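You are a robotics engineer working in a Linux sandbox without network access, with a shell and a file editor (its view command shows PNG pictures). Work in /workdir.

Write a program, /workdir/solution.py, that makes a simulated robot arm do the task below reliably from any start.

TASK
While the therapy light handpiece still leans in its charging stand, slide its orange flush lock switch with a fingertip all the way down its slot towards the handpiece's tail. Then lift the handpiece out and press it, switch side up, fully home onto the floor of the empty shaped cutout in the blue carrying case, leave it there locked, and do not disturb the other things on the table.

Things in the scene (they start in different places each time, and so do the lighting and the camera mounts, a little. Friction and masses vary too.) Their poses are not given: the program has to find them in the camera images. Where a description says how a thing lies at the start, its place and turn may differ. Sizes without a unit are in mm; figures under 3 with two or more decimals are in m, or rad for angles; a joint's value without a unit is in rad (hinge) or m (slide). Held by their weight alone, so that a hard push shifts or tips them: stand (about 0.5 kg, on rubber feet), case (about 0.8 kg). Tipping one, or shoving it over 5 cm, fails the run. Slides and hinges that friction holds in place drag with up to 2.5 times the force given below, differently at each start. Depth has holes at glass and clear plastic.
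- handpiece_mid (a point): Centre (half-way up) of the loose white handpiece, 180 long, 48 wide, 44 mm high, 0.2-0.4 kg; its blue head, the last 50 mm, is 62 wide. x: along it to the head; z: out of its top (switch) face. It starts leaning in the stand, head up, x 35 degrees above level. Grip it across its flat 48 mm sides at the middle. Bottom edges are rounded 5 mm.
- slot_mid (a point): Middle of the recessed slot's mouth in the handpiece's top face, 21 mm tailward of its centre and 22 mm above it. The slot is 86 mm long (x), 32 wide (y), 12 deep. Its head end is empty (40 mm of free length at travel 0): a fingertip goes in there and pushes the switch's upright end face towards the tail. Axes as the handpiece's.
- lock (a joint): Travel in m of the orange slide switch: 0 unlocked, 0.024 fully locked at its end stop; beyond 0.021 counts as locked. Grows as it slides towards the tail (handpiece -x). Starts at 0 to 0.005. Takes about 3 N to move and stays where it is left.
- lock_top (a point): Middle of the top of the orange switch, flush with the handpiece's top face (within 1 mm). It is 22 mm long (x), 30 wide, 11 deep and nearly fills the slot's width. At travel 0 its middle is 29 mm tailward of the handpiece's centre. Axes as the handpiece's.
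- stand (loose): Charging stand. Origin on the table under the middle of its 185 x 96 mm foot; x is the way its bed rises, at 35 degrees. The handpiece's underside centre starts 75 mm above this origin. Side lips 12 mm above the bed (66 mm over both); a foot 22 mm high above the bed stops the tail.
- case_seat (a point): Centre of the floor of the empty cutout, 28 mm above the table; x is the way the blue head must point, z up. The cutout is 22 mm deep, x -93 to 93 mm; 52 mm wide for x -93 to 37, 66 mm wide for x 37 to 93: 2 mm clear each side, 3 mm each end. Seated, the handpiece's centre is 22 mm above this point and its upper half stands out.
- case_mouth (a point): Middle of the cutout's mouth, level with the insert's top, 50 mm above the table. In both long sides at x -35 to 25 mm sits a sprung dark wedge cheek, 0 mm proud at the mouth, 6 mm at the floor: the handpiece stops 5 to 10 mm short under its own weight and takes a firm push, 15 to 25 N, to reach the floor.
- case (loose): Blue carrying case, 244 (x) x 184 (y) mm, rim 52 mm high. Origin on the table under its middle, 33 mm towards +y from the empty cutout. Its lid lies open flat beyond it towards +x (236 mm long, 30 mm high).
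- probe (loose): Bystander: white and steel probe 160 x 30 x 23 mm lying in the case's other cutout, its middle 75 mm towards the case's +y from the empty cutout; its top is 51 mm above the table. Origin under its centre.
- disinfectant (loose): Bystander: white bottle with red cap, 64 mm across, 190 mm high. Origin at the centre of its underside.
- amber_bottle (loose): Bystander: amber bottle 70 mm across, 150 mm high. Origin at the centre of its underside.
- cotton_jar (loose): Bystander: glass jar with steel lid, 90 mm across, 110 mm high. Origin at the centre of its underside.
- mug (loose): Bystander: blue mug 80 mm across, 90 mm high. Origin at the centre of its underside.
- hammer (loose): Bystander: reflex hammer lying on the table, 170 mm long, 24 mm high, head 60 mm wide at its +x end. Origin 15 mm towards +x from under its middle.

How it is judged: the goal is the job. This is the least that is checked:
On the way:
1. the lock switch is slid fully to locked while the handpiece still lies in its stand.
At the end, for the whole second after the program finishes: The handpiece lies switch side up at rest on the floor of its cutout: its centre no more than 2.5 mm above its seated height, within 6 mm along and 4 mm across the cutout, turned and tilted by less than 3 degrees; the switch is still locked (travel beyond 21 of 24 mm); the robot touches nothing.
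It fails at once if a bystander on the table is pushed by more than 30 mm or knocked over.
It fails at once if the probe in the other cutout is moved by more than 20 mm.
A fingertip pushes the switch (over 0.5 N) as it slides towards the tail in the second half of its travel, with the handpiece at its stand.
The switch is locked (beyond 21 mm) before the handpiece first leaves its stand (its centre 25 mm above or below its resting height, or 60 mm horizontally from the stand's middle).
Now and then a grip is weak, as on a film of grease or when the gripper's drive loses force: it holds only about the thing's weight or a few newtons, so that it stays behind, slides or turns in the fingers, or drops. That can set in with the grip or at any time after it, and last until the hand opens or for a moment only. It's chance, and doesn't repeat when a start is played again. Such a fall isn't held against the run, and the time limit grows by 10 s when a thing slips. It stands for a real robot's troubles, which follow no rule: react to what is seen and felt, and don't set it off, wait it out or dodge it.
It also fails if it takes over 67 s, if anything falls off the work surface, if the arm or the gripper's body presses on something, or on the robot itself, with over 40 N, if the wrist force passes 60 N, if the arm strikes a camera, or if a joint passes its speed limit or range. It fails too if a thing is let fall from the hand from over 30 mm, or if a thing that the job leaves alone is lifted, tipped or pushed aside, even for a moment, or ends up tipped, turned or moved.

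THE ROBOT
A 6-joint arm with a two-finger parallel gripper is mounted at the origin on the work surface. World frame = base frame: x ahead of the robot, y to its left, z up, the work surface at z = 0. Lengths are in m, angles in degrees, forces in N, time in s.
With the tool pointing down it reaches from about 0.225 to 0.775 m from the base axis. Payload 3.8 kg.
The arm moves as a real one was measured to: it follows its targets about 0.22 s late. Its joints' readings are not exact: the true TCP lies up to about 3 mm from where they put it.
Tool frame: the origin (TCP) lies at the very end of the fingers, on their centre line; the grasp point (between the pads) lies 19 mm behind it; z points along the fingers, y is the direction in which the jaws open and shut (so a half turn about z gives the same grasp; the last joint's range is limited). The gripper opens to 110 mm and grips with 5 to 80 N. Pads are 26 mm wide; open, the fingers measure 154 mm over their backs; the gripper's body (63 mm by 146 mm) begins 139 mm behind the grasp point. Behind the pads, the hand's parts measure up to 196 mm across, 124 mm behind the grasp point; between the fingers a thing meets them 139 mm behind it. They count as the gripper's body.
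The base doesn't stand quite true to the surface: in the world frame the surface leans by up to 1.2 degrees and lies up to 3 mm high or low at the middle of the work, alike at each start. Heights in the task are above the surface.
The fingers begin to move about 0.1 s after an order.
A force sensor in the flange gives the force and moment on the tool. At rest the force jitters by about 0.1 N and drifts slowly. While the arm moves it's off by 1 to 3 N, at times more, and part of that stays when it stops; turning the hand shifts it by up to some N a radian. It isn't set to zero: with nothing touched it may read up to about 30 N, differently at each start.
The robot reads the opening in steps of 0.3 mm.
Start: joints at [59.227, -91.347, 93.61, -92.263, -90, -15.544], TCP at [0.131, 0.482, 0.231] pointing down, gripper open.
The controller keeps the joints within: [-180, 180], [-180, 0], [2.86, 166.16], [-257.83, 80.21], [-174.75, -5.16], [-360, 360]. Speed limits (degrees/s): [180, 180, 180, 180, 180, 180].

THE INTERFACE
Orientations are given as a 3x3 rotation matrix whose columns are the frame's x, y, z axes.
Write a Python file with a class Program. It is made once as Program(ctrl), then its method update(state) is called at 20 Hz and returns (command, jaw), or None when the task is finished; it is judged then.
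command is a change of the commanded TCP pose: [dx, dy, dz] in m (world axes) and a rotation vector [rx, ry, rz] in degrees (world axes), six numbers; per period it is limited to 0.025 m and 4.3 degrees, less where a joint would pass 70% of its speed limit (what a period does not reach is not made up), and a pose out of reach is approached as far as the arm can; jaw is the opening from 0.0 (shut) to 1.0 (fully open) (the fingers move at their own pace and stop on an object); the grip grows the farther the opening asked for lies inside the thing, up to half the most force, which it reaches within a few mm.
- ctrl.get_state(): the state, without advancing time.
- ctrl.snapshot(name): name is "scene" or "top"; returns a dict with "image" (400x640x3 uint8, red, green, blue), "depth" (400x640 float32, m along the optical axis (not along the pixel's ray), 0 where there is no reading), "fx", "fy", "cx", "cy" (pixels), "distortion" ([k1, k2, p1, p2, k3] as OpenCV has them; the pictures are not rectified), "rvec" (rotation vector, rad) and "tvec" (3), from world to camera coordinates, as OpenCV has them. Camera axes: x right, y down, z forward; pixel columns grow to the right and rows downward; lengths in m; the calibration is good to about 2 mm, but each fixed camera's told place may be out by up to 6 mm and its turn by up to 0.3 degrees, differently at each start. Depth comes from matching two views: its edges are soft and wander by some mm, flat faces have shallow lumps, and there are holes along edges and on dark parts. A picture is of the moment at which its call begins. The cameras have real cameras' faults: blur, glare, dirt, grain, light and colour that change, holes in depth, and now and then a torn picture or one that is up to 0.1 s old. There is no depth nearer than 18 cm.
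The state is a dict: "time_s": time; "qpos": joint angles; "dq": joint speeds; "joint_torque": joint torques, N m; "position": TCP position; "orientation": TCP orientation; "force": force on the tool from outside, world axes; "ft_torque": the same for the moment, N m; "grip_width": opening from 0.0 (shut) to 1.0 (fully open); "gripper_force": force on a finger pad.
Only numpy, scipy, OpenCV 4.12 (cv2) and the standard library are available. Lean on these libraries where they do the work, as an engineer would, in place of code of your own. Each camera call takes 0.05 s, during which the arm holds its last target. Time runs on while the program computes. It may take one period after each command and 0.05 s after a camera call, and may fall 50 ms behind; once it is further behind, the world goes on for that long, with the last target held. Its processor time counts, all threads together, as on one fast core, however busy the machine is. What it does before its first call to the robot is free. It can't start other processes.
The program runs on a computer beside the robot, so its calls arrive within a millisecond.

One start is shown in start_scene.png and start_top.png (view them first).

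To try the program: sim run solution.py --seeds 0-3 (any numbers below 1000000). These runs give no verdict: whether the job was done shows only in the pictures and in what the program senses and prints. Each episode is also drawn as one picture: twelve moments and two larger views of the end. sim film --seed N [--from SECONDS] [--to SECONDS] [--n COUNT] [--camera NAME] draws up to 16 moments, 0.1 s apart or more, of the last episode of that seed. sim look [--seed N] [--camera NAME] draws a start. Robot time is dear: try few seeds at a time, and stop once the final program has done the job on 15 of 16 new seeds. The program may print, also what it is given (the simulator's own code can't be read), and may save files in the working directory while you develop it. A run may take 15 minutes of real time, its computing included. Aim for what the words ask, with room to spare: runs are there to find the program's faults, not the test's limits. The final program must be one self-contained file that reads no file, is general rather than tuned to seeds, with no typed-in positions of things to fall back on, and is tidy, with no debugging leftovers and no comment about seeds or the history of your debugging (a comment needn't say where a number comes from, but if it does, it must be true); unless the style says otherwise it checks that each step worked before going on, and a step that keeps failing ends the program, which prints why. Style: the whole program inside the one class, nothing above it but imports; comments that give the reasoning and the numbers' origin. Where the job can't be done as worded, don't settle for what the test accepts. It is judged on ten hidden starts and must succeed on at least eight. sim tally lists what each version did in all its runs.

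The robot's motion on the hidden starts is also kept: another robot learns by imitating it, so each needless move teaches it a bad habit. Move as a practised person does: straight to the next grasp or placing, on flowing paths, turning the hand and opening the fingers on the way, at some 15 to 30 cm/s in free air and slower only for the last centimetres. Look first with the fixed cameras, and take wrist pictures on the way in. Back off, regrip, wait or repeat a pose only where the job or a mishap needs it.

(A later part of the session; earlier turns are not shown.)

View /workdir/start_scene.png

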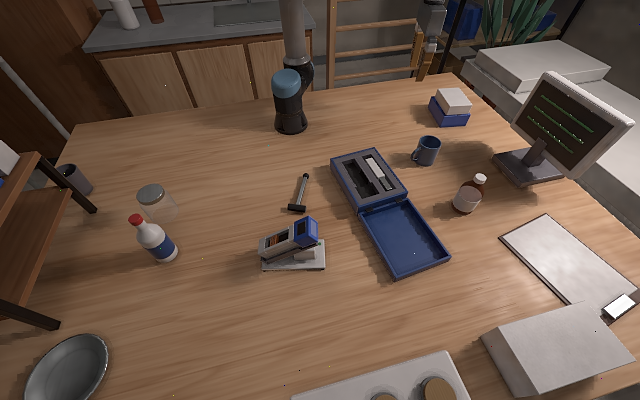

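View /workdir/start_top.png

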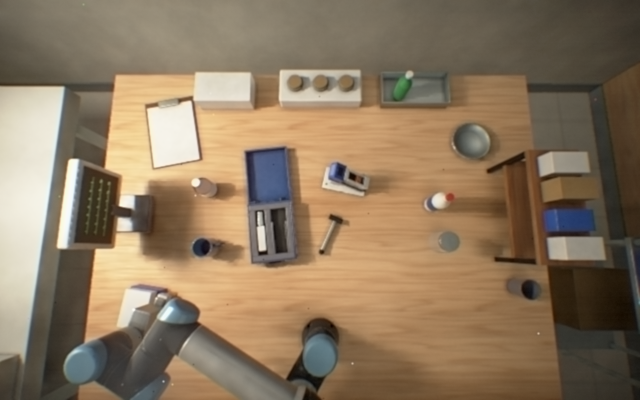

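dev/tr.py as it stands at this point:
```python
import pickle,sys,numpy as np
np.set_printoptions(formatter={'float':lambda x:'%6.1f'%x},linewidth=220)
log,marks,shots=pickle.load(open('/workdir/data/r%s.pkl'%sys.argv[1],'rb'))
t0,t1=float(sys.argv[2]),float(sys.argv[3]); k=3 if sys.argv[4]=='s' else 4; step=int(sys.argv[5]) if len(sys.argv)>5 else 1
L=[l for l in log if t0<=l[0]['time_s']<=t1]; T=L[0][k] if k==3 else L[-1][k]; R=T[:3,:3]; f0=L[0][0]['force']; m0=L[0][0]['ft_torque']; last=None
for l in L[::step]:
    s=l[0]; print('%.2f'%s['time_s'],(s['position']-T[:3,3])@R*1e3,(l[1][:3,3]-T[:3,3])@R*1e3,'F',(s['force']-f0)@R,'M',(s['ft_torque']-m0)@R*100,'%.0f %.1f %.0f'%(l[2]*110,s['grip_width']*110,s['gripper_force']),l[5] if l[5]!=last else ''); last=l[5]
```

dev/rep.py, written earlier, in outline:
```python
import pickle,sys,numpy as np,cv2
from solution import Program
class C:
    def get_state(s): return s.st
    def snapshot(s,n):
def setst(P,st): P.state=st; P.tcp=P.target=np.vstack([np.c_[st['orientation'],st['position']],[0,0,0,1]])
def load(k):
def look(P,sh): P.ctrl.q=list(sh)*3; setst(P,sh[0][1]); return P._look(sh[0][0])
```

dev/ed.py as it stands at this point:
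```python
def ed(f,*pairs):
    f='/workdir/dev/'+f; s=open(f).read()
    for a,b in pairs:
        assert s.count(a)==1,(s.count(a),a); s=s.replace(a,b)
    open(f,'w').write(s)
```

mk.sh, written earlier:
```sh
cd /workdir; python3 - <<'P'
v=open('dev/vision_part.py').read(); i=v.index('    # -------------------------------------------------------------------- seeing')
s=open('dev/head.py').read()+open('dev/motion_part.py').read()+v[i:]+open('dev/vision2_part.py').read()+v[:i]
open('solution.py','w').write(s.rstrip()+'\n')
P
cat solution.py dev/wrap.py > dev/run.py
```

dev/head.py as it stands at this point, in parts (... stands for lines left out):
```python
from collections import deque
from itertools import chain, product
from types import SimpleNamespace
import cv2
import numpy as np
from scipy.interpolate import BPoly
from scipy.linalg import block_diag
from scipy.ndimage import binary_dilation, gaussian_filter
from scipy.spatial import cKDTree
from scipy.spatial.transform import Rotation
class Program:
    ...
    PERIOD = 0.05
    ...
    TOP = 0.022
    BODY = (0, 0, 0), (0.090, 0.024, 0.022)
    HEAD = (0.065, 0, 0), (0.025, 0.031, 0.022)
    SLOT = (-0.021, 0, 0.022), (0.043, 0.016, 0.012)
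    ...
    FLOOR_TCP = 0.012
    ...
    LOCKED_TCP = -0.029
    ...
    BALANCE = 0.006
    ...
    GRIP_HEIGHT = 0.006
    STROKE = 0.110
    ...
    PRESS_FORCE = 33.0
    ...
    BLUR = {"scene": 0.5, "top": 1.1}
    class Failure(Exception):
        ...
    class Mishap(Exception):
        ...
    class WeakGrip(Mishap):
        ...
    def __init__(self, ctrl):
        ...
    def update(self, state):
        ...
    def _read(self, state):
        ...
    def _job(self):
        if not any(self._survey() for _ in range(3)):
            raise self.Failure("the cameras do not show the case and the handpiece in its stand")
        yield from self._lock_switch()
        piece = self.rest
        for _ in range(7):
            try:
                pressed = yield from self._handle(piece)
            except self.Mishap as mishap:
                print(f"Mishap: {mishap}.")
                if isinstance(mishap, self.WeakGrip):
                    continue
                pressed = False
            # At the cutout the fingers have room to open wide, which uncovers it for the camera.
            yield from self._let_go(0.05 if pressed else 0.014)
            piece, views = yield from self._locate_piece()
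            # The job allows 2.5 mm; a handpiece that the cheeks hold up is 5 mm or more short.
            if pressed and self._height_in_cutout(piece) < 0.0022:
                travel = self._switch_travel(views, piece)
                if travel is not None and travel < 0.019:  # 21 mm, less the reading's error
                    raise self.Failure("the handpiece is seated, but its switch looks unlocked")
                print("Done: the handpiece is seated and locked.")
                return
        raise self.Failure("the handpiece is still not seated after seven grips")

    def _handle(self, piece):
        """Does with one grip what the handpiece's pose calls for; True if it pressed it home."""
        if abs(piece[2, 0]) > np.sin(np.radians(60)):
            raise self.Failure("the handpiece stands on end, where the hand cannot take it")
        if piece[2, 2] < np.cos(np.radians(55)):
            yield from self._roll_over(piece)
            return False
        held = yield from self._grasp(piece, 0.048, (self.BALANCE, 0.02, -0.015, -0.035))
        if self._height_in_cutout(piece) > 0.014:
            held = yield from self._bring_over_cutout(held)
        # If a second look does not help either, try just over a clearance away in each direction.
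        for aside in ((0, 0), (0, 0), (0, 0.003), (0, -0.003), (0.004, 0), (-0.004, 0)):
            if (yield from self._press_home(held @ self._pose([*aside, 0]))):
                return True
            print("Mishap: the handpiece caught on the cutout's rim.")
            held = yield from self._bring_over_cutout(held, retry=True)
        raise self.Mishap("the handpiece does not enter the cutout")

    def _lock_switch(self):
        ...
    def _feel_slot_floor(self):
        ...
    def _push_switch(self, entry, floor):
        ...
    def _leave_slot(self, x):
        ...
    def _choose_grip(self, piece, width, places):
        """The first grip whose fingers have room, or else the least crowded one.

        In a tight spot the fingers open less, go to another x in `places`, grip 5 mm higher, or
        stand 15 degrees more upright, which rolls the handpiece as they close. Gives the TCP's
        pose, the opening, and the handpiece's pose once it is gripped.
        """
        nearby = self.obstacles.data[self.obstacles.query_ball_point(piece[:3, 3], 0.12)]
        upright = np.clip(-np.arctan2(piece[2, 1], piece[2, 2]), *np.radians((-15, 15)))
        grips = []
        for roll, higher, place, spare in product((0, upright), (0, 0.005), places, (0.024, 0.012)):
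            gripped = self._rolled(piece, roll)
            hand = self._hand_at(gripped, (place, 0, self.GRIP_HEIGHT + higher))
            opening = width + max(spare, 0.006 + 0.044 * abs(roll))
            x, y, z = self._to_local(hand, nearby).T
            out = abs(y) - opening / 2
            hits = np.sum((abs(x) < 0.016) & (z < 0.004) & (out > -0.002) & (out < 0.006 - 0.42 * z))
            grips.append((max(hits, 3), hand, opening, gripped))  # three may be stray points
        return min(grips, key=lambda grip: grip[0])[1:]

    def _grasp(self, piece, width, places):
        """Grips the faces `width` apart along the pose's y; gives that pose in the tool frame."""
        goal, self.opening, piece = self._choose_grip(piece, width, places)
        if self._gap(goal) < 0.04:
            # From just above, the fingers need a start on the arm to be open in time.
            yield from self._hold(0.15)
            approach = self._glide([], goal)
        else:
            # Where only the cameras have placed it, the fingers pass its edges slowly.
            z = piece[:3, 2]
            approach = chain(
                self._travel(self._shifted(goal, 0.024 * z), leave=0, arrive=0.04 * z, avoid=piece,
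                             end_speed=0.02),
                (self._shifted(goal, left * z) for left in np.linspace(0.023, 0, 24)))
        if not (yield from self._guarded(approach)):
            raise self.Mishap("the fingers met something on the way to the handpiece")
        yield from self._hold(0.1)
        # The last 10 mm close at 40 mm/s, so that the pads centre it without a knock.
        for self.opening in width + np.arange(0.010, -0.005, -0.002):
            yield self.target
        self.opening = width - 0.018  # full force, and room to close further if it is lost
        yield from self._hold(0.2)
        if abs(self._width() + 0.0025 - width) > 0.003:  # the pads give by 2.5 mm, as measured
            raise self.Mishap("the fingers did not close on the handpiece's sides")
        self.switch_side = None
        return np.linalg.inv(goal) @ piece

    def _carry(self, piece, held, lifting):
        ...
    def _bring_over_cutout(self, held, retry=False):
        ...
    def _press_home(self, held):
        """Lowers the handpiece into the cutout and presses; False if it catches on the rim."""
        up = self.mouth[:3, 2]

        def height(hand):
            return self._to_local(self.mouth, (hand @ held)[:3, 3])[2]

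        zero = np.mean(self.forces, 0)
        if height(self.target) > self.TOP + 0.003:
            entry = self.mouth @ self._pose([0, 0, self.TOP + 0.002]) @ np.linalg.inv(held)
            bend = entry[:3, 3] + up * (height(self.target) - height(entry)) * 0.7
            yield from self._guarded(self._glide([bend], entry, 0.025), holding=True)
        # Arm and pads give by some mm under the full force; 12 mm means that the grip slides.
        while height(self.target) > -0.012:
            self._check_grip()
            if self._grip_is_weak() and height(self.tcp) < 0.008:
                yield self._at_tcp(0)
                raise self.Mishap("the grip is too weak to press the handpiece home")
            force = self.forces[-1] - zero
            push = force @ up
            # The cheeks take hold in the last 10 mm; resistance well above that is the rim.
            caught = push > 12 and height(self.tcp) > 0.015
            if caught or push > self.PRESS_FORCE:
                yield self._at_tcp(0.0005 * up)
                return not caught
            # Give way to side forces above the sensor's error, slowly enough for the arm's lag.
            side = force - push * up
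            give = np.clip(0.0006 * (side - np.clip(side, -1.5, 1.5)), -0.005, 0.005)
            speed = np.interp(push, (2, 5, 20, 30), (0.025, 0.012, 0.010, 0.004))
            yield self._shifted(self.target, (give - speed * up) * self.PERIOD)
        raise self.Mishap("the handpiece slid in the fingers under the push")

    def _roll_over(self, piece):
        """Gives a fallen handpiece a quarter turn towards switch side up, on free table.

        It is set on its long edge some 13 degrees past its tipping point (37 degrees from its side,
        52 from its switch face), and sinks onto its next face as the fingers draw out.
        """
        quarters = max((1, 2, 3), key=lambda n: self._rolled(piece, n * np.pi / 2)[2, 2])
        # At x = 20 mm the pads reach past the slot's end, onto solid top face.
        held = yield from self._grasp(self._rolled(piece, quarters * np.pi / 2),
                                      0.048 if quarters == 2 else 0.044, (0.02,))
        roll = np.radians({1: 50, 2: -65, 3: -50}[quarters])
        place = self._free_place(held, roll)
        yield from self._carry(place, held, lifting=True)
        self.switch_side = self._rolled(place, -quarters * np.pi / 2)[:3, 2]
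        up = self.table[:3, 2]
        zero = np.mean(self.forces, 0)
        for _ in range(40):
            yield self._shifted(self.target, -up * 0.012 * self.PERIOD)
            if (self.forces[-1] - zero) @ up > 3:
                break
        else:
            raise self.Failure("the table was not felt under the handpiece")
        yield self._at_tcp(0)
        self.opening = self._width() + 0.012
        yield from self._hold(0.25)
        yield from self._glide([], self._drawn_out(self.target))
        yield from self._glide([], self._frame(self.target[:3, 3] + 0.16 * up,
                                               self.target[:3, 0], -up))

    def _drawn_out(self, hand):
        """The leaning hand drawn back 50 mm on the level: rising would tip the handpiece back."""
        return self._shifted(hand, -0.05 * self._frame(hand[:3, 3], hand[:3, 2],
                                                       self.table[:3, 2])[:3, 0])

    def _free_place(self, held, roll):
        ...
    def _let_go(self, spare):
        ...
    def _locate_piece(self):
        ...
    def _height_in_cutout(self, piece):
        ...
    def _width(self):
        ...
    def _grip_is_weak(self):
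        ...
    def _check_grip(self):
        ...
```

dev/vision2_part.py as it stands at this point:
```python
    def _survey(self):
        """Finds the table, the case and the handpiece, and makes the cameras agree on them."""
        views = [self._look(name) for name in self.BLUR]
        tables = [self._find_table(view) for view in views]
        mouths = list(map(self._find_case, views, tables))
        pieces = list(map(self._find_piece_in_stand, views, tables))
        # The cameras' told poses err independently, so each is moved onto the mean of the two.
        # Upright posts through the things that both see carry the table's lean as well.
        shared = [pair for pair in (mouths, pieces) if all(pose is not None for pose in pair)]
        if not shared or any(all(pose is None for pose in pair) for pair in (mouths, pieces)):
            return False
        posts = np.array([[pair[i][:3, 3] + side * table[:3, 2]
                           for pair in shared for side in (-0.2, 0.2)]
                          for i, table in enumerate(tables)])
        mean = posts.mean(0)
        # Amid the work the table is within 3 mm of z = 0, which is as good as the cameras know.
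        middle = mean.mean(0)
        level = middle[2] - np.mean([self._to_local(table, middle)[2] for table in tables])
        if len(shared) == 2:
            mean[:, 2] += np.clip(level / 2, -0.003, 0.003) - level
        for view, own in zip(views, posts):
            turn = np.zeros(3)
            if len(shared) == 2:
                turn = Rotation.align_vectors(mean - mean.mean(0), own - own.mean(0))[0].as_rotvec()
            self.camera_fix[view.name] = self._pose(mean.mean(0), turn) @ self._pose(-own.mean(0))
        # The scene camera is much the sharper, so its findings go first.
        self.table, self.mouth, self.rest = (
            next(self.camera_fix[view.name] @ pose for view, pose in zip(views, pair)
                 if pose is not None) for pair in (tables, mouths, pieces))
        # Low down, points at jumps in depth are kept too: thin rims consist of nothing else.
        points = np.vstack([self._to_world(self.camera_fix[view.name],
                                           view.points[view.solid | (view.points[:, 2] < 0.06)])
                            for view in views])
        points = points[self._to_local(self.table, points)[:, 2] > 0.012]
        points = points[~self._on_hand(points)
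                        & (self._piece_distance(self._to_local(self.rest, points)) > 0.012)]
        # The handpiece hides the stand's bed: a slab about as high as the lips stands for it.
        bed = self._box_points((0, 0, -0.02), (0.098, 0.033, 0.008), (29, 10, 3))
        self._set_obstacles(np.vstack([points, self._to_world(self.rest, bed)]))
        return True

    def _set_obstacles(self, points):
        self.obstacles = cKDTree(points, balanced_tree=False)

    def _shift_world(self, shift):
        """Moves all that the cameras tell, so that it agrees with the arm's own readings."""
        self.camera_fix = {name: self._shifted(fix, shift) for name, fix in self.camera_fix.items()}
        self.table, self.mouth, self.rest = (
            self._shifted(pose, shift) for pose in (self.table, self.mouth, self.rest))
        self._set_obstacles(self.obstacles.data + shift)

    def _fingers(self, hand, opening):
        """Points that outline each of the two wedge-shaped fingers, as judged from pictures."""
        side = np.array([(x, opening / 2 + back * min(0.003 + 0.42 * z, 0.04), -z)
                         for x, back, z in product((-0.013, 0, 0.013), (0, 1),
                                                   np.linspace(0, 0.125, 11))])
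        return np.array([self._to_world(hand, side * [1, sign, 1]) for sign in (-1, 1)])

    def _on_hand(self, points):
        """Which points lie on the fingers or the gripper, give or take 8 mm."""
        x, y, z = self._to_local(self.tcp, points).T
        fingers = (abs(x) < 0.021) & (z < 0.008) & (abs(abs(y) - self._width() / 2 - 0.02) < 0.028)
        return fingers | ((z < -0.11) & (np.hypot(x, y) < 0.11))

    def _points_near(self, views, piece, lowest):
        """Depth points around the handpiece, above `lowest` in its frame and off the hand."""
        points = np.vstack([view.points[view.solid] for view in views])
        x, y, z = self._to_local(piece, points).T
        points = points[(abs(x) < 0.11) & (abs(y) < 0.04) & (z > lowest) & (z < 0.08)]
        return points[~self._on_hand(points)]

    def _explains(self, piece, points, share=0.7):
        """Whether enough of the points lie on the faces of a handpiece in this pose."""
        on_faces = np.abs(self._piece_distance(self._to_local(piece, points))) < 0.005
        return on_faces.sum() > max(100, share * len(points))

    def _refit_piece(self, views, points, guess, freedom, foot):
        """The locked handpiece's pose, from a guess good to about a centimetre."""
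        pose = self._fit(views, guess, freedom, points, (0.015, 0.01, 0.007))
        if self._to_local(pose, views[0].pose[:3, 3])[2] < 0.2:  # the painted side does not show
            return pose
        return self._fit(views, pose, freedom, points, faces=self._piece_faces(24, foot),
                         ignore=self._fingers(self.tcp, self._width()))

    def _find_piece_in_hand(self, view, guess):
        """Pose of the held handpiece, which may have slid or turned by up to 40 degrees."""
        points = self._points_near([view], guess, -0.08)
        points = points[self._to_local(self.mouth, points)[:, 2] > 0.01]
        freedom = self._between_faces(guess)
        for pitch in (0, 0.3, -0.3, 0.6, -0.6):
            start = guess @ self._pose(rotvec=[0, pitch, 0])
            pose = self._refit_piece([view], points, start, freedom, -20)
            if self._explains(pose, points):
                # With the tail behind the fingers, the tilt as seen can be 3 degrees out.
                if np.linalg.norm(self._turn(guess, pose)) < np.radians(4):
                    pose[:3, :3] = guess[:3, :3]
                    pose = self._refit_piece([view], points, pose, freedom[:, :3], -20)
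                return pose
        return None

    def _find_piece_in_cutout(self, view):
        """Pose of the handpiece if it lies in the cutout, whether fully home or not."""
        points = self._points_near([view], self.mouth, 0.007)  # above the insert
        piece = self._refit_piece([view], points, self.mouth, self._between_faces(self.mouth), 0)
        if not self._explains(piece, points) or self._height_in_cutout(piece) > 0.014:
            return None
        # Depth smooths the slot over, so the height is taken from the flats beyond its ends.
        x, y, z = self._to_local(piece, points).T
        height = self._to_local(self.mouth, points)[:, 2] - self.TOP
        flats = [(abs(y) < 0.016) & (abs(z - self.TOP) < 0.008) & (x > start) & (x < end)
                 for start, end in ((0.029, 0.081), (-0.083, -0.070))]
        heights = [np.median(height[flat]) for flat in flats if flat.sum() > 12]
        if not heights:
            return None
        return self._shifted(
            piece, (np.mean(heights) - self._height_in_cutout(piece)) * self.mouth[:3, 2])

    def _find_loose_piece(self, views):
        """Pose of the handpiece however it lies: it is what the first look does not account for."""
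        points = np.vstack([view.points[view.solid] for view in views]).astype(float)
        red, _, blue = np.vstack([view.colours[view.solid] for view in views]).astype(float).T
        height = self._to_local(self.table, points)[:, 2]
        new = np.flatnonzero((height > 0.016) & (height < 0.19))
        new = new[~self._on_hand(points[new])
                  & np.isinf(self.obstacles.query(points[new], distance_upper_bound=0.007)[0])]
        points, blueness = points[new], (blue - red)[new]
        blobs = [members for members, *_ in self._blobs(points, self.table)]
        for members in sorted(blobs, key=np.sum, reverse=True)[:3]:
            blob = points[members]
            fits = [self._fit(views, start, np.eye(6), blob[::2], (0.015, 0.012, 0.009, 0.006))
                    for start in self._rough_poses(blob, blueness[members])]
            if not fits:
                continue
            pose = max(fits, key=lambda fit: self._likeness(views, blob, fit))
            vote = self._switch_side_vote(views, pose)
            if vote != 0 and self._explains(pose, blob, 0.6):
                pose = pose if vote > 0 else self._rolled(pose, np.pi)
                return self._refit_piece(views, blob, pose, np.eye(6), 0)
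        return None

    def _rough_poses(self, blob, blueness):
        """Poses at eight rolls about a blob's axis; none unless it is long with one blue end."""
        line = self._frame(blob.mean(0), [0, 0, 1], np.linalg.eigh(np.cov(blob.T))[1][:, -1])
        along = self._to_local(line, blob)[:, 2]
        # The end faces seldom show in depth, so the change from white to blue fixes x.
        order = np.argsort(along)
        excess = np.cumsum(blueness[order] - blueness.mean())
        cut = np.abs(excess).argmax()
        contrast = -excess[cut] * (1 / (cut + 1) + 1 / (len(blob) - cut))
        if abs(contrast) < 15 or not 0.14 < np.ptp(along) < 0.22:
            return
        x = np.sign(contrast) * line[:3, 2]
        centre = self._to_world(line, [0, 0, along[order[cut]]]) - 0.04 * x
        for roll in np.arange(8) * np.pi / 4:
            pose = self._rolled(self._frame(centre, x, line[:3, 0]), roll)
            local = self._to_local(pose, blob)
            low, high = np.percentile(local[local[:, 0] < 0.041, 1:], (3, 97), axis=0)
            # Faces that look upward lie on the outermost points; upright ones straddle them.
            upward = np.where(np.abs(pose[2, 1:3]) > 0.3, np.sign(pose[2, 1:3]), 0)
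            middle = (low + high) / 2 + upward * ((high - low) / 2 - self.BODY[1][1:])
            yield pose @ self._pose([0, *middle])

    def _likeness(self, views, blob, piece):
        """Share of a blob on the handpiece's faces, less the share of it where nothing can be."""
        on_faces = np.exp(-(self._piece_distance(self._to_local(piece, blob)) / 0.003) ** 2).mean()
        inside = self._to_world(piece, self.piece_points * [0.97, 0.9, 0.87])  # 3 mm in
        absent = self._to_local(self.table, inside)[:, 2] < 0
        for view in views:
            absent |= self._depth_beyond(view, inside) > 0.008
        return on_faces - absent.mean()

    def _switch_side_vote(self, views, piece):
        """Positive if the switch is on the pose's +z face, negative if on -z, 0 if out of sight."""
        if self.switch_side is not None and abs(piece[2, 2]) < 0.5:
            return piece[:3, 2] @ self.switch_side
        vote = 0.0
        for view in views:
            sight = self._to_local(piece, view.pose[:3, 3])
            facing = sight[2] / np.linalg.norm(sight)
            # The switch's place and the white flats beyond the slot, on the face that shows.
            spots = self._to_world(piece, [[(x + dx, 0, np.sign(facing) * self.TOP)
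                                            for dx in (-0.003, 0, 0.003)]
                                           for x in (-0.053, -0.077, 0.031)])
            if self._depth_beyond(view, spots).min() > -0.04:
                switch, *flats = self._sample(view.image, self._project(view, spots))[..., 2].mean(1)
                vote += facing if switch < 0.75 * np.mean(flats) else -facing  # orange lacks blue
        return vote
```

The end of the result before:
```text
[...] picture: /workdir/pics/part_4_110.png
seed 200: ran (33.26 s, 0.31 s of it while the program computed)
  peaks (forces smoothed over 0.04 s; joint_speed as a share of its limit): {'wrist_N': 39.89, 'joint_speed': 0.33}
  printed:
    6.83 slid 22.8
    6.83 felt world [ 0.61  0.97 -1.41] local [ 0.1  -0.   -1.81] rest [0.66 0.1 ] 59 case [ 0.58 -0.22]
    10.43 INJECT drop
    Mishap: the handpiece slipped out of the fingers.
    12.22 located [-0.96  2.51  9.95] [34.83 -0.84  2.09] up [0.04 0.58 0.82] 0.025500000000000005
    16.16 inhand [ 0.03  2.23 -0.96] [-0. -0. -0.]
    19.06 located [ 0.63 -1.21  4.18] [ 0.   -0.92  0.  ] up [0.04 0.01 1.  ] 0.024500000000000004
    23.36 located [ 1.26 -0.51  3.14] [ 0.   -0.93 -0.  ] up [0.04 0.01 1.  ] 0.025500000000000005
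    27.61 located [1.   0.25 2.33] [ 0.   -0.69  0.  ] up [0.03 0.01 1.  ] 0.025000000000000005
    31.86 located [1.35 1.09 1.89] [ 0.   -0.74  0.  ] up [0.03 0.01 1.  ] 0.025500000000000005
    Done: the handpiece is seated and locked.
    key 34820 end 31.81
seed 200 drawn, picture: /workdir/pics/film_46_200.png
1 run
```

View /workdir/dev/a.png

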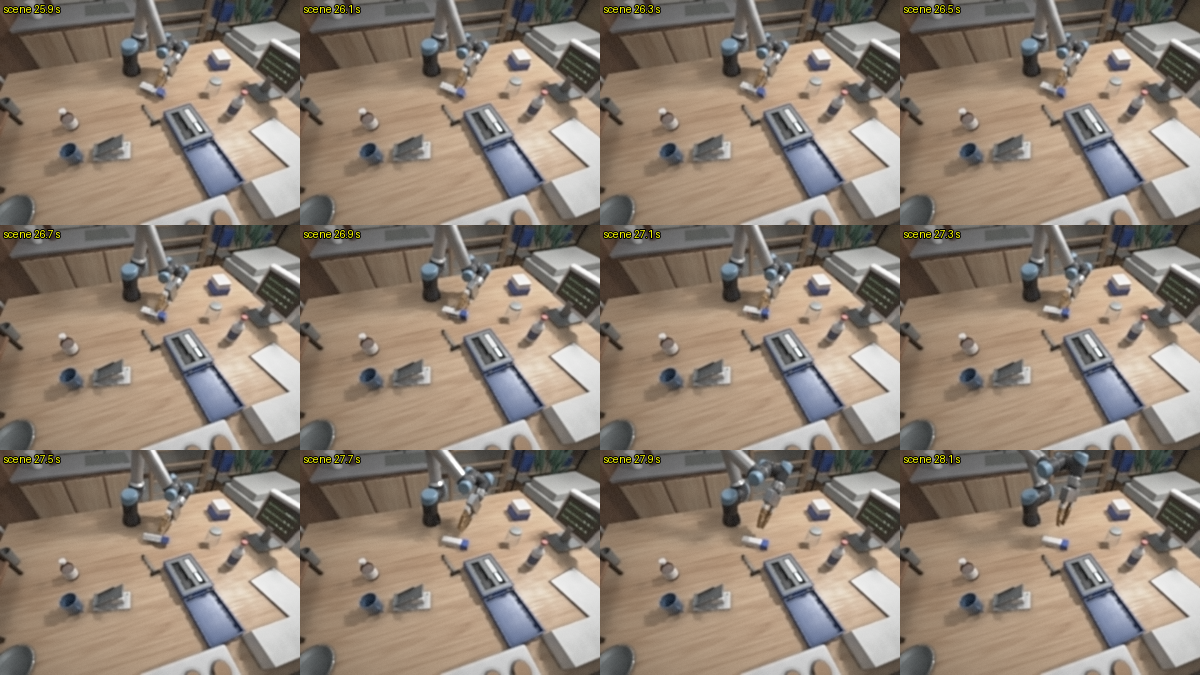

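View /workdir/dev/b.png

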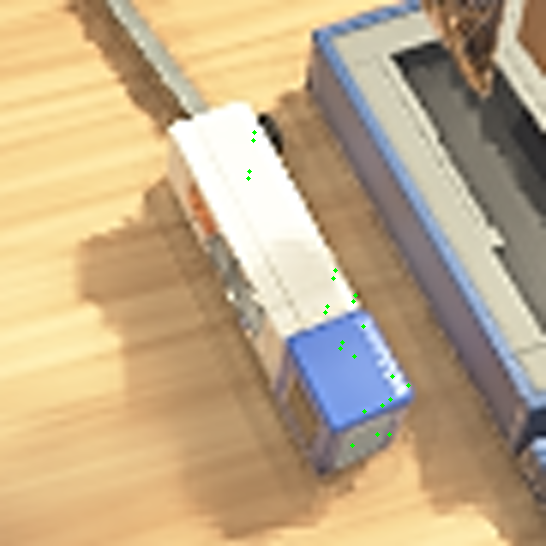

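```bash
cd /workdir; python3 dev/tr.py 34820 13.6 15.4 m 2; echo; python3 dev/tr.py 34820 16.8 18.5 m 2; echo; python3 dev/tr.py 34820 21 22.9 m 1; cd dev; python3 - <<'E'
from rep import *
P,log,sh=load('34820'); m=P.mouth; P.mouth=log[-1][4]; print(P._to_local(m,P.mouth[:3,3])*1e3,np.degrees(P._turn(m,P.mouth))); ims=[]
for sl in (slice(0,3),slice(6,9),slice(-6,-3),slice(-3,None)):
    v=look(P,sh[sl]); ims.append(crop(P,v,P.mouth,5,48))
    x,y,z=P._to_local(P.mouth,v.points[v.solid]).T
    for nm,k in dict(head=(abs(y)<.016)&(abs(x-.055)<.026),tail=(abs(y)<.016)&(abs(x+.076)<.006),ins=(abs(x)<.113)&(y>.098)&(y<.115),ins2=(abs(x)<.113)&(abs(y+.045)<.006)).items(): print(nm,'%.1f'%(np.median(z[k&(z<.035)])*1e3),end=' ')
    print()
cv2.imwrite('a.png',np.hstack(ims))
E
```

View /workdir/dev/a.png

```text
13.61 [   4.6   -8.8   42.0] [   4.7   -6.8   36.4] F [   0.0    0.0    0.0] M [   0.0    0.0    0.0] 66 65.5 0 _handle>_grasp>_guarded
13.71 [   4.6   -8.0   39.7] [   4.7   -6.1   34.5] F [   0.0   -0.4   -0.0] M [  -0.6    1.2    0.6] 66 65.5 0 
13.81 [   4.7   -7.3   37.7] [   4.7   -5.5   32.7] F [  -0.2   -0.1    0.2] M [   0.4   -0.5    0.8] 66 65.5 0 
13.91 [   4.7   -6.6   35.8] [   4.8   -4.8   30.8] F [  -0.3   -0.3    0.5] M [   1.1   -1.1   -0.3] 66 65.5 0 
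14.01 [   4.7   -5.9   33.9] [   4.8   -4.1   28.9] F [   0.1   -0.6    0.1] M [   0.8   -0.1   -0.8] 66 65.5 0 
14.11 [   4.7   -5.2   32.0] [   4.8   -3.4   27.0] F [  -0.1   -0.5    0.2] M [   0.9    0.8    0.1] 66 65.5 0 
14.21 [   4.8   -4.5   30.1] [   4.8   -2.7   25.1] F [  -0.4   -0.7    0.3] M [   0.7   -0.4    0.4] 66 65.5 0 
14.31 [   4.8   -3.8   28.2] [   4.9   -2.1   23.3] F [  -0.5   -0.6    0.3] M [   0.5    0.1    0.5] 66 65.5 0 
14.41 [   4.8   -3.2   26.3] [   4.9   -1.4   21.4] F [  -0.3   -0.4   -0.0] M [   0.5    0.1    1.6] 66 65.5 0 
14.51 [   4.8   -2.5   24.5] [   4.9   -1.0   20.4] F [  -0.5   -0.6   -0.0] M [  -1.1    0.0    1.4] 66 65.5 0 _handle>_grasp>_hold
14.61 [   4.9   -1.8   22.6] [   4.9   -1.0   20.4] F [   0.1   -0.4    0.2] M [   1.1   -0.9    0.2] 58 65.5 0 _handle>_grasp
14.71 [   4.9   -1.4   21.4] [   4.9   -1.0   20.4] F [   0.2   -0.6    0.5] M [   1.2    0.7    0.7] 54 65.5 0 
14.81 [   4.9   -1.2   20.9] [   4.9   -1.0   20.4] F [  -0.1   -0.4    0.3] M [  -2.8   -0.6    0.2] 50 57.8 0 
14.91 [   5.0   -1.6   20.7] [   4.9   -1.0   20.4] F [   0.5   -4.2    0.3] M [-119.6  -14.6   -4.9] 46 53.2 2 
15.01 [   4.9   -1.6   20.5] [   4.9   -1.0   20.4] F [  -0.3   -3.0   -0.2] M [ -97.4   -0.5   -0.3] 30 49.2 2 _handle>_grasp>_hold
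15.11 [   4.9   -1.5   20.5] [   4.9   -1.0   20.4] F [   0.2   -3.9   -0.5] M [-107.3   -2.5   -1.4] 30 46.4 39 
15.21 [   4.9   -1.5   20.4] [   4.9   -1.0   21.1] F [   0.1   -3.5   -0.6] M [-107.5    0.2   -1.7] 30 46.4 39 _handle>_bring_over_cutout>_carry
15.31 [   4.9   -1.5   20.5] [   4.9   -1.0   26.3] F [  -0.1   -3.4   -0.9] M [-112.3   -3.2   -1.1] 30 46.4 39 

16.81 [   5.8   -2.0   37.0] [   6.0   -2.2   29.7] F [   0.0    0.0    0.0] M [   0.0    0.0    0.0] 30 46.4 39 _handle>_press_home
16.91 [   5.8   -2.1   33.9] [   6.0   -2.2   27.2] F [  -0.1   -0.0   -0.3] M [   1.5    1.0   -0.5] 30 46.4 39 
17.01 [   5.8   -2.1   31.2] [   6.0   -2.2   24.7] F [   0.2   -0.0   -0.0] M [   3.4    1.2   -1.7] 30 46.4 39 
17.11 [   5.8   -2.1   28.6] [   6.0   -2.2   22.2] F [   0.4   -0.3   -0.1] M [   2.0    1.2   -2.4] 30 46.4 39 
17.21 [   5.8   -2.1   26.0] [   6.0   -2.2   19.7] F [   0.1   -0.4   -0.1] M [   1.4    1.7   -1.2] 30 46.4 39 
17.31 [   5.8   -2.1   23.5] [   6.0   -2.2   17.2] F [   0.0   -0.3    0.1] M [   0.4    1.1   -0.2] 30 46.4 39 
17.41 [   5.9   -2.4   21.2] [   6.0   -2.3   14.8] F [  -0.0   -2.6    2.0] M [ -71.4   -0.5   -3.1] 30 46.4 39 
17.51 [   6.2   -2.7   19.1] [   6.0   -2.3   13.5] F [  -0.2   -1.1    7.9] M [ -22.8    4.4  -15.5] 30 46.4 40 
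17.61 [   6.3   -2.7   17.2] [   5.9   -2.3   12.4] F [  -2.7   -0.3   13.1] M [  -2.1   85.6  -17.0] 30 46.4 40 
17.71 [   6.4   -2.7   16.0] [   5.7   -2.3   11.6] F [  -7.5    2.5   25.7] M [ 106.3  259.2  -32.7] 30 46.4 40 
17.81 [   6.5   -2.6   15.3] [   6.5   -2.6   15.8] F [ -10.6    4.8   33.5] M [ 182.6  352.0  -26.4] 30 46.4 41 
17.91 [   6.5   -2.6   15.1] [   6.5   -2.6   15.8] F [ -10.0    4.9   32.8] M [ 179.1  333.5  -23.1] 96 46.4 41 _let_go>_hold
18.01 [   6.5   -2.6   15.1] [   6.5   -2.6   18.8] F [  -0.1   -0.3    2.1] M [   3.1    0.7   -1.3] 96 55.4 0 _let_go>_glide
18.11 [   6.3   -2.5   15.4] [   6.7   -2.6   27.7] F [   0.3   -0.7    1.9] M [   1.4    1.7   -1.7] 96 87.7 0 
18.21 [   6.4   -2.6   18.2] [   7.0   -2.6   42.5] F [   0.5   -0.7    1.1] M [   1.9    2.5   -0.5] 96 95.4 0 
18.31 [   6.5   -2.6   24.8] [   7.3   -2.6   58.1] F [   0.2   -0.8    1.6] M [   0.4    3.5   -2.1] 96 96.3 0 
18.41 [   6.9   -2.7   36.0] [   7.6   -2.6   70.2] F [  -0.2   -0.3    1.5] M [   1.8    2.9   -0.9] 96 96.3 0 

21.01 [   6.5   -1.2   14.5] [   6.5   -1.2   10.3] F [   0.0    0.0    0.0] M [   0.0    0.0    0.0] 72 72.0 0 _handle>_grasp>_hold
21.06 [   6.5   -1.2   13.5] [   6.5   -1.2   10.3] F [  -0.2    0.1    0.3] M [   1.3   -0.3    3.0] 72 72.0 0 
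21.11 [   6.5   -1.2   12.6] [   6.5   -1.2   10.3] F [   0.3    0.5    0.3] M [   0.1   -1.1    1.9] 58 72.0 0 _handle>_grasp
21.16 [   6.5   -1.2   11.8] [   6.5   -1.2   10.3] F [   0.4    0.5   -0.2] M [  -0.6   -1.5    1.4] 56 72.0 0 
21.21 [   6.5   -1.2   11.3] [   6.5   -1.2   10.3] F [   0.5    0.5    0.3] M [  -0.5    0.1    1.2] 54 72.0 0 
21.26 [   6.5   -1.2   10.9] [   6.5   -1.2   10.3] F [   0.1    0.3   -0.1] M [  -0.1   -0.1    2.0] 52 64.6 0 
21.31 [   6.5   -1.2   10.7] [   6.5   -1.2   10.3] F [   0.3    0.6    0.1] M [  -0.2   -0.5    1.8] 50 59.1 0 
21.36 [   6.5   -1.2   10.6] [   6.5   -1.2   10.3] F [   0.2    0.4    0.3] M [  -0.9   -0.7    3.5] 48 55.7 0 
21.41 [   6.5   -1.2   10.5] [   6.5   -1.2   10.3] F [   0.1    0.3    0.0] M [  -0.5    0.7    1.9] 46 53.2 0 
21.46 [   6.5   -1.3   10.4] [   6.5   -1.2   10.3] F [   0.3   -1.2    0.3] M [ -54.3    1.0    2.6] 44 51.1 1 
21.51 [   6.5   -1.5   10.4] [   6.5   -1.2   10.3] F [   0.3   -2.3    0.0] M [ -92.4   -1.3    1.4] 30 49.2 5 _handle>_grasp>_hold
21.56 [   6.5   -1.6   10.4] [   6.5   -1.2   10.3] F [   0.4   -1.9    0.2] M [ -68.7   -4.1    2.5] 30 47.4 36 
21.61 [   6.5   -1.6   10.4] [   6.5   -1.2   10.3] F [   0.2   -1.8    0.3] M [ -68.2   -1.2    4.5] 30 47.4 39 
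21.66 [   6.5   -1.6   10.4] [   6.5   -1.2   10.3] F [   0.1   -1.8    0.4] M [ -66.3    0.5    3.9] 30 47.4 39 
21.71 [   6.5   -1.6   10.4] [   6.5   -1.2    9.0] F [   0.0   -1.5    0.5] M [ -66.4    1.2    4.5] 30 47.4 39 _handle>_press_home
21.76 [   6.5   -1.6   10.4] [   6.5   -1.2    7.8] F [   0.2   -1.7    0.5] M [ -65.8    1.2    4.4] 30 47.4 39 
21.81 [   6.6   -1.6   10.3] [   6.5   -1.2    6.6] F [  -0.6   -1.5    2.5] M [ -56.0   24.7    5.8] 30 47.4 39 
21.86 [   6.6   -1.6   10.2] [   6.5   -1.2    6.0] F [  -2.9   -0.4    8.5] M [ -24.5  100.9    5.9] 30 47.4 40 
21.91 [   6.7   -1.7   10.0] [   6.3   -1.2    5.5] F [  -6.7    0.7   16.8] M [  28.2  222.8   10.0] 30 47.4 40 
21.96 [   6.7   -1.8    9.7] [   6.1   -1.1    5.1] F [ -10.0    2.3   25.0] M [  69.8  331.6   11.4] 30 47.4 40 
22.01 [   6.8   -1.8    9.4] [   5.8   -1.0    4.8] F [ -10.5    3.4   27.2] M [ 100.7  340.2   11.1] 30 47.4 40 
22.06 [   6.9   -1.7    9.0] [   5.6   -0.8    4.6] F [ -11.9    4.8   31.6] M [ 151.4  379.2   15.4] 30 47.4 40 
22.11 [   7.0   -1.7    8.8] [   7.0   -1.7    9.3] F [ -12.2    5.6   34.6] M [ 172.6  388.2   16.3] 30 47.4 40 
22.16 [   7.0   -1.6    8.5] [   7.0   -1.7    9.3] F [ -12.1    6.2   37.6] M [ 188.7  390.8   17.1] 97 47.4 41 _let_go>_hold
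22.21 [   7.0   -1.6    8.6] [   7.0   -1.7    9.3] F [ -11.0    5.5   33.4] M [ 161.2  352.3   16.8] 97 47.4 40 
22.26 [   7.0   -1.6    8.8] [   7.0   -1.7   10.0] F [  -8.1    3.8   22.8] M [ 109.2  261.9   15.6] 97 47.4 40 _let_go>_glide
22.31 [   6.8   -1.5    8.5] [   7.0   -1.7   12.2] F [   0.5    0.2   -0.5] M [   0.2    0.0    3.0] 97 56.3 0 
22.36 [   6.7   -1.5    8.3] [   7.1   -1.7   15.9] F [   0.0    0.4   -0.6] M [  -0.8   -0.1    2.6] 97 73.2 0 
22.41 [   6.7   -1.5    8.8] [   7.2   -1.7   21.1] F [   0.3    0.4   -0.8] M [  -1.2    0.4    1.8] 97 88.6 0 
22.46 [   6.8   -1.5    9.8] [   7.3   -1.7   27.8] F [  -0.0    0.4   -0.8] M [  -1.8   -0.2    1.9] 97 94.1 0 
22.51 [   6.8   -1.5   11.6] [   7.5   -1.7   36.0] F [   0.3    0.4   -1.0] M [  -3.4    2.6    2.8] 97 96.3 0 
22.56 [   6.9   -1.6   14.3] [   7.7   -1.7   44.2] F [   0.1    0.1   -1.3] M [  -2.2    1.1    1.8] 97 96.9 0 
22.61 [   7.0   -1.6   18.2] [   7.8   -1.7   51.5] F [   0.5    0.7   -1.6] M [  -2.8   -0.4    3.3] 97 97.2 0 
22.66 [   7.2   -1.6   23.3] [   8.0   -1.7   58.0] F [   0.8    0.0   -1.2] M [  -3.5    0.4    2.5] 97 97.2 0 
22.71 [   7.4   -1.7   29.4] [   8.1   -1.7   63.7] F [   0.3   -0.1   -1.0] M [  -3.2    0.8    1.0] 97 97.2 0 
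22.76 [   7.6   -1.7   36.0] [   8.2   -1.7   68.4] F [   0.6    0.5   -0.9] M [  -3.4    0.8    3.9] 97 97.5 0 
22.81 [   7.9   -1.8   42.6] [   8.2   -1.7   72.3] F [   0.2   -0.4    0.4] M [  -2.9    0.6    3.3] 97 97.5 0 
22.86 [   8.0   -1.8   49.0] [   8.3   -1.7   75.3] F [   0.5    0.7   -0.4] M [  -3.0    0.1    2.1] 97 97.5 0 
[-0.77 -1.04 -0.  ] [ 0.    0.   -0.14]
head -23.1 tail -23.9 ins -0.6 ins2 -0.4 
head 28.8 tail 24.0 ins -0.8 ins2 -0.3 
head 25.0 tail 23.7 ins -0.7 ins2 -0.2 
head 24.1 tail 23.3 ins -1.1 ins2 -0.2
```

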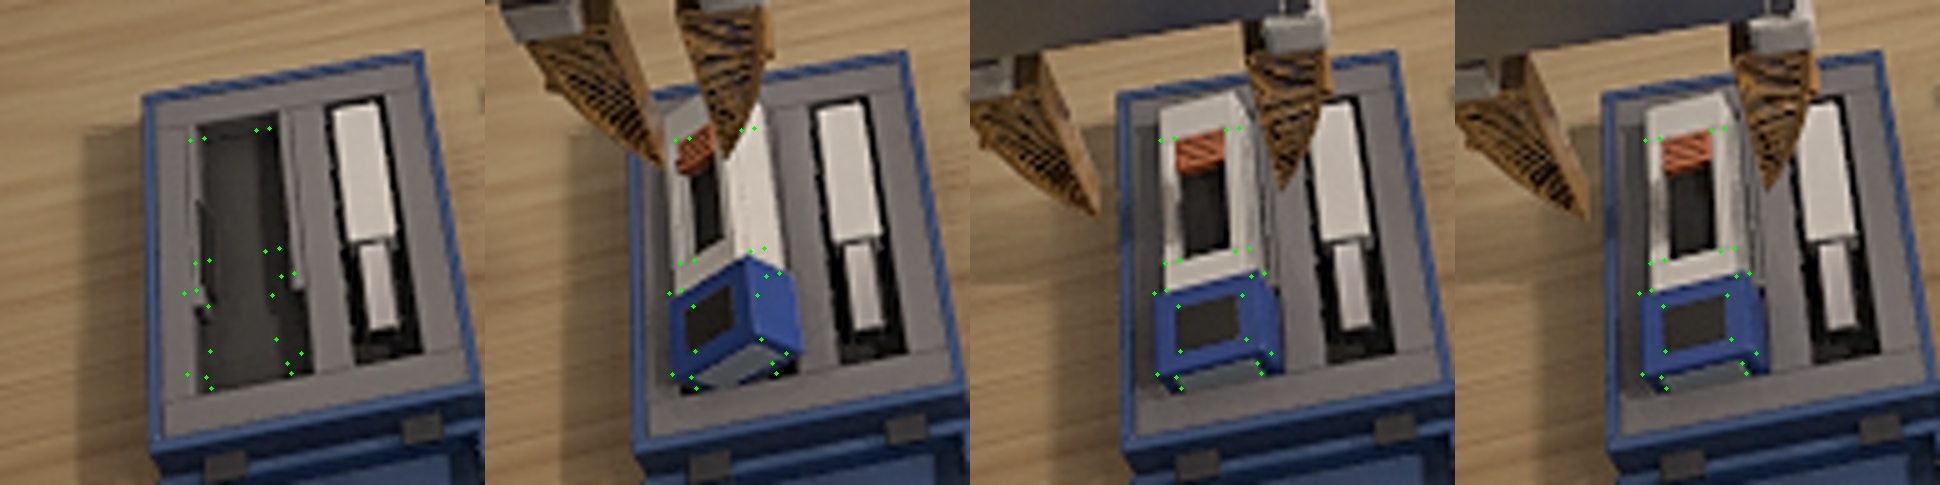

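```bash
cd /workdir/dev; python3 - <<'E'
from ed import ed
s=open('head.py').read(); a=s.index("        piece = self.rest\n"); b=s.index("    def _handle(")
s=s[:a]+'''        piece = self.rest
        for _ in range(7):
            by_fingertips = self._height_in_cutout(piece) < 0.014
            # The job allows 2.5 mm, and the cheeks alone hold the handpiece 5 mm or more short.
            # After a fall, though, it may have gone in rolled, and 3 degrees lift it by 1.4 mm.
            allowed = 0.0022 if by_fingertips or piece is self.rest else 0.001
            try:
                if by_fingertips:
                    pressed = yield from self._press_with_fingertips(piece)
                else:
                    pressed = yield from self._handle(piece)
            except self.Mishap as mishap:
                print(f"Mishap: {mishap}.")
                if isinstance(mishap, self.WeakGrip):
                    continue
                pressed = False
            # At the cutout the fingers have room to open wide, which uncovers it for the camera.
            yield from self._let_go(0.05 if pressed else 0.014)
            piece, views = yield from self._locate_piece()
            if pressed and self._height_in_cutout(piece) < allowed:
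                travel = self._switch_travel(views, piece)
                if travel is not None and travel < 0.019:  # 21 mm, less the reading's error
                    raise self.Failure("the handpiece is seated, but its switch looks unlocked")
                print("Done: the handpiece is seated and locked.")
                return
        raise self.Failure("the handpiece is still not seated after seven tries")

'''+s[b:]
open('head.py','w').write(s)
ed('head.py',
('''        if self._height_in_cutout(piece) > 0.014:
            held = yield from self._bring_over_cutout(held)
''','''        held = yield from self._bring_over_cutout(held)
'''),
('''        if height(self.target) > self.TOP + 0.003:
            entry = self.mouth @ self._pose([0, 0, self.TOP + 0.002]) @ np.linalg.inv(held)
            bend = entry[:3, 3] + up * (height(self.target) - height(entry)) * 0.7
            yield from self._guarded(self._glide([bend], entry, 0.025), holding=True)
''','''        entry = self.mouth @ self._pose([0, 0, self.TOP + 0.002]) @ np.linalg.inv(held)
        bend = entry[:3, 3] + up * (height(self.target) - height(entry)) * 0.7
        yield from self._guarded(self._glide([bend], entry, 0.025), holding=True)
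'''),
('''    def _roll_over(''','''    def _press_with_fingertips(self, piece):
        """Presses on the slot's floor, between the cheeks: the handpiece is free to level out."""
        up = self.mouth[:3, 2]
        self.opening = 0.0
        goal = self._hand_at(piece, (-0.005, 0, self.FLOOR_TCP + 0.006))
        if not (yield from self._guarded(self._travel(goal, 0, 0.04 * up, end_speed=0.008))):
            raise self.Mishap("the fingertips met something on the way to the slot")
        zero = self.forces[-1]
        while self._to_local(self.mouth, self.target[:3, 3])[2] > self.FLOOR_TCP - 0.014:
            yield self._shifted(self.target, -up * 0.008 * self.PERIOD)
            if (self.forces[-1] - zero) @ up > self.PRESS_FORCE - 4:  # no weight to be relieved of
                yield self._at_tcp(0.0005 * up)
                return True
        raise self.Mishap("the fingertips found nothing to press")

    def _roll_over('''),
('''        It is set on its long edge some 13 degrees past its tipping point (37 degrees from its side,
        52 from its switch face), and sinks onto its next face as the fingers draw out.''','''        It is set on its long edge just past its tipping point (35 degrees from its side, 52 from
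        its switch face), and tips onto its next face as the fingers draw out. Any farther over,
        it would weigh on the lower pad and be dragged along.'''),
("{1: 50, 2: -65, 3: -50}","{1: 43, 2: -58, 3: -43}"),
("self._width() + 0.012\n","self._width() + 0.006\n"),
('''        yield from self._glide([], self._drawn_out(self.target))
''','''        yield from self._glide([self._to_world(self.target, (0, 0, -0.03))],
                               self._drawn_out(self.target))
'''),
('''        """The leaning hand drawn back 50 mm on the level: rising would tip the handpiece back."""
        return self._shifted(hand, -0.05 * self._frame(hand[:3, 3], hand[:3, 2],
                                                       self.table[:3, 2])[:3, 0])
''','''        """The leaning hand drawn back: along the fingers, then on the level out of the fall."""
        level = self._frame(hand[:3, 3], hand[:3, 2], self.table[:3, 2])[:3, 0]
        return self._shifted(hand, -0.025 * hand[:3, 2] - 0.035 * level)
'''),
('''stand 15 degrees more upright, which rolls the handpiece as they close. Gives the TCP's
        pose, the opening, and the handpiece's pose once it is gripped.''','''stand 15 degrees more upright; the pads' friction then holds the handpiece askew as it
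        lies. Gives the TCP's pose and the opening.'''),
('''            gripped = self._rolled(piece, roll)
            hand = self._hand_at(gripped, (''','''            hand = self._hand_at(self._rolled(piece, roll), ('''),
("hand, opening, gripped))","hand, opening))"),("goal, self.opening, piece = ","goal, self.opening = "))
ed('vision2_part.py',
('''            spots = self._to_world(piece, [[(x + dx, 0, np.sign(facing) * self.TOP)
                                            for dx in (-0.003, 0, 0.003)]''','''            spots = self._to_world(piece, [[(x, y, np.sign(facing) * self.TOP)
                                            for y in np.linspace(-0.012, 0.012, 5)]'''),
('''                switch, *flats = self._sample(view.image, self._project(view, spots))[..., 2].mean(1)
                vote += facing if switch < 0.75 * np.mean(flats) else -facing  # orange lacks blue
''','''                blue = self._sample(view.image, self._project(view, spots))[..., 2].min(1)
                orange = blue[0] < 0.75 * blue[1:].mean()  # orange lacks blue
                vote += (facing if orange else -facing) / self.BLUR[view.name] ** 2
'''))
E
cat > inj_weak.py <<'E'

_W=Program
class Program(_W):
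    def _grip_is_weak(s): return np.linalg.norm((s.tcp-s.mouth)[:3,3])<.03
E
sh mk.sh; cd /workdir/dev; OMP_NUM_THREADS=1 python3 syn.py; cd ..
(cat dev/run.py dev/inj_drop.py; echo FRAC=0.8) > dev/inj.py; sim run dev/inj.py --seeds 200
cat dev/run.py dev/inj_weak.py > dev/inj.py; sim run dev/inj.py --seeds 118
(cat dev/run.py dev/inj_drop.py; echo FRAC=0.55) > dev/inj.py; sim run dev/inj.py --seeds 110,204
```

```text
34820 19 3 [-0.92 -3.36 -4.51] [-86.1    4.07   0.17] [0.29 0.18] 0.04
92424 17 1 [-0.95  0.57 -1.09] [176.08  -0.41   0.88] [ 0.29 -0.21] 0.03
92424 20 0 [-1.33  2.02 -5.31] [-86.76   0.94   3.3 ] [ 0.5  -0.06] 0.04
92424 23 3 [-1.59 -0.22  0.01] [179.55  -0.61   2.62] [0.32 0.07] 0.03
68 72
seed 200: ran (29.75 s, 0.45 s of it while the program computed)
  peaks (forces smoothed over 0.04 s; joint_speed as a share of its limit): {'wrist_N': 33.08, 'joint_speed': 0.35}
  printed:
    6.83 slid 22.8
    6.83 felt world [ 0.61  0.97 -1.41] local [ 0.1  -0.   -1.81] rest [0.66 0.1 ] 59 case [ 0.58 -0.22]
    10.43 INJECT drop
    Mishap: the handpiece slipped out of the fingers.
    12.22 located [-0.96  2.51  9.95] [34.83 -0.84  2.09] up [0.04 0.58 0.82] 0.025500000000000005
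    16.40 inhand [-0.45  7.43 -2.69] [ 0. -0. -0.]
    Mishap: the handpiece caught on the cutout's rim.
    18.05 inhand [0.35 0.22 0.64] [ 0.  0. -0.]
    Mishap: the handpiece caught on the cutout's rim.
    19.80 inhand [ 0.13 -0.01  0.17] [ 0. -0.  0.]
    Mishap: the handpiece caught on the cutout's rim.
    21.55 inhand [-0.2  -0.26 -0.2 ] [-0. -0.  0.]
    25.05 located [0.76 3.44 1.18] [ 0.    0.14 -0.  ] up [0.02 0.01 1.  ] 0.025500000000000005
    28.35 located [1.3  3.38 0.65] [-0.   -0.87 -0.  ] up [0.04 0.01 1.  ] None
    Done: the handpiece is seated and locked.
    key 34820 end 28.30
seed 200 drawn, picture: /workdir/pics/film_47_200.png
1 run
seed 118: ran (20.87 s, 0.23 s of it while the program computed)
  peaks (forces smoothed over 0.04 s; joint_speed as a share of its limit): {'wrist_N': 33.12, 'joint_speed': 0.44}
  printed:
    7.76 slid 19.5
    7.76 felt world [ 0.06  0.01 -4.61] local [-2.68  0.   -3.76] rest [ 0.52 -0.32] 51 case [0.56 0.22]
    13.06 inhand [-3.1   0.55 -1.1 ] [ 0. -0.  0.]
    Mishap: the grip is too weak to press the handpiece home.
    15.66 located [ 0.04 -0.62  6.05] [ 0.    0.61 -0.  ] up [0.01 0.   1.  ] 0.021500000000000002
    19.41 located [1.02 3.84 1.85] [ 0.   -1.09 -0.  ] up [0.04 0.   1.  ] 0.0205
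    Done: the handpiece is seated and locked.
    key 89968 end 19.36
seed 118 drawn, picture: /workdir/pics/film_48_118.png
1 run
seed 110: ran (32.1 s, 0.55 s of it while the program computed)
  peaks (forces smoothed over 0.04 s; joint_speed as a share of its limit): {'wrist_N': 31.28, 'joint_speed': 0.55}
  printed:
    7.20 slid 21.9
    7.20 felt world [-0.05  0.05  3.46] local [2.05 0.   2.79] rest [ 0.63 -0.25] 78 case [0.61 0.16]
    10.87 INJECT drop
    Mishap: the handpiece slipped out of the fingers.
    12.07 located [  16.42 -158.94  -21.17] [92.15  0.83  4.18] up [ 0.06  1.   -0.04] 0.026500000000000006
    21.30 located [-270.31 -282.78  -27.45] [ 1.5  -0.16 -8.51] up [0.02 0.03 1.  ] 0.025500000000000005
    27.20 inhand [-2.13  3.94 -8.89] [-0. -0. -0.]
    30.70 located [ 0.59 -0.25 -0.17] [ 0.   -0.32  0.  ] up [0.03 0.01 1.  ] None
    Done: the handpiece is seated and locked.
    key 92424 end 30.65
seed 204: ran (25.47 s, 0.68 s of it while the program computed)
  peaks (forces smoothed over 0.04 s; joint_speed as a share of its limit): {'wrist_N': 34.25, 'joint_speed': 0.28}
  printed:
    5.96 slid 21.1
    5.96 felt world [0.33 1.94 0.99] local [ 2.17  0.   -0.34] rest [0.62 0.26] 81 case [ 0.55 -0.29]
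    9.61 INJECT drop
    Mishap: the handpiece slipped out of the fingers.
    11.26 located [ 11.5  164.85 -27.84] [ 1.11 -0.14  5.52] up [0.02 0.03 1.  ] 0.025000000000000005
    17.32 inhand [-1.17  2.28 -0.72] [ 0. -0. -0.]
    20.62 located [0.99 1.53 1.23] [-0.    1.39  0.  ] up [-0.01  0.01  1.  ] 0.026500000000000006
    24.02 located [1.88 2.03 0.82] [0.   0.17 0.  ] up [0.02 0.01 1.  ] 0.026500000000000006
    Done: the handpiece is seated and locked.
    key 53692 end 23.97
seed 110 drawn, picture: /workdir/pics/film_50_110.png
seed 204 drawn, picture: /workdir/pics/film_50_204.png
2 run
```

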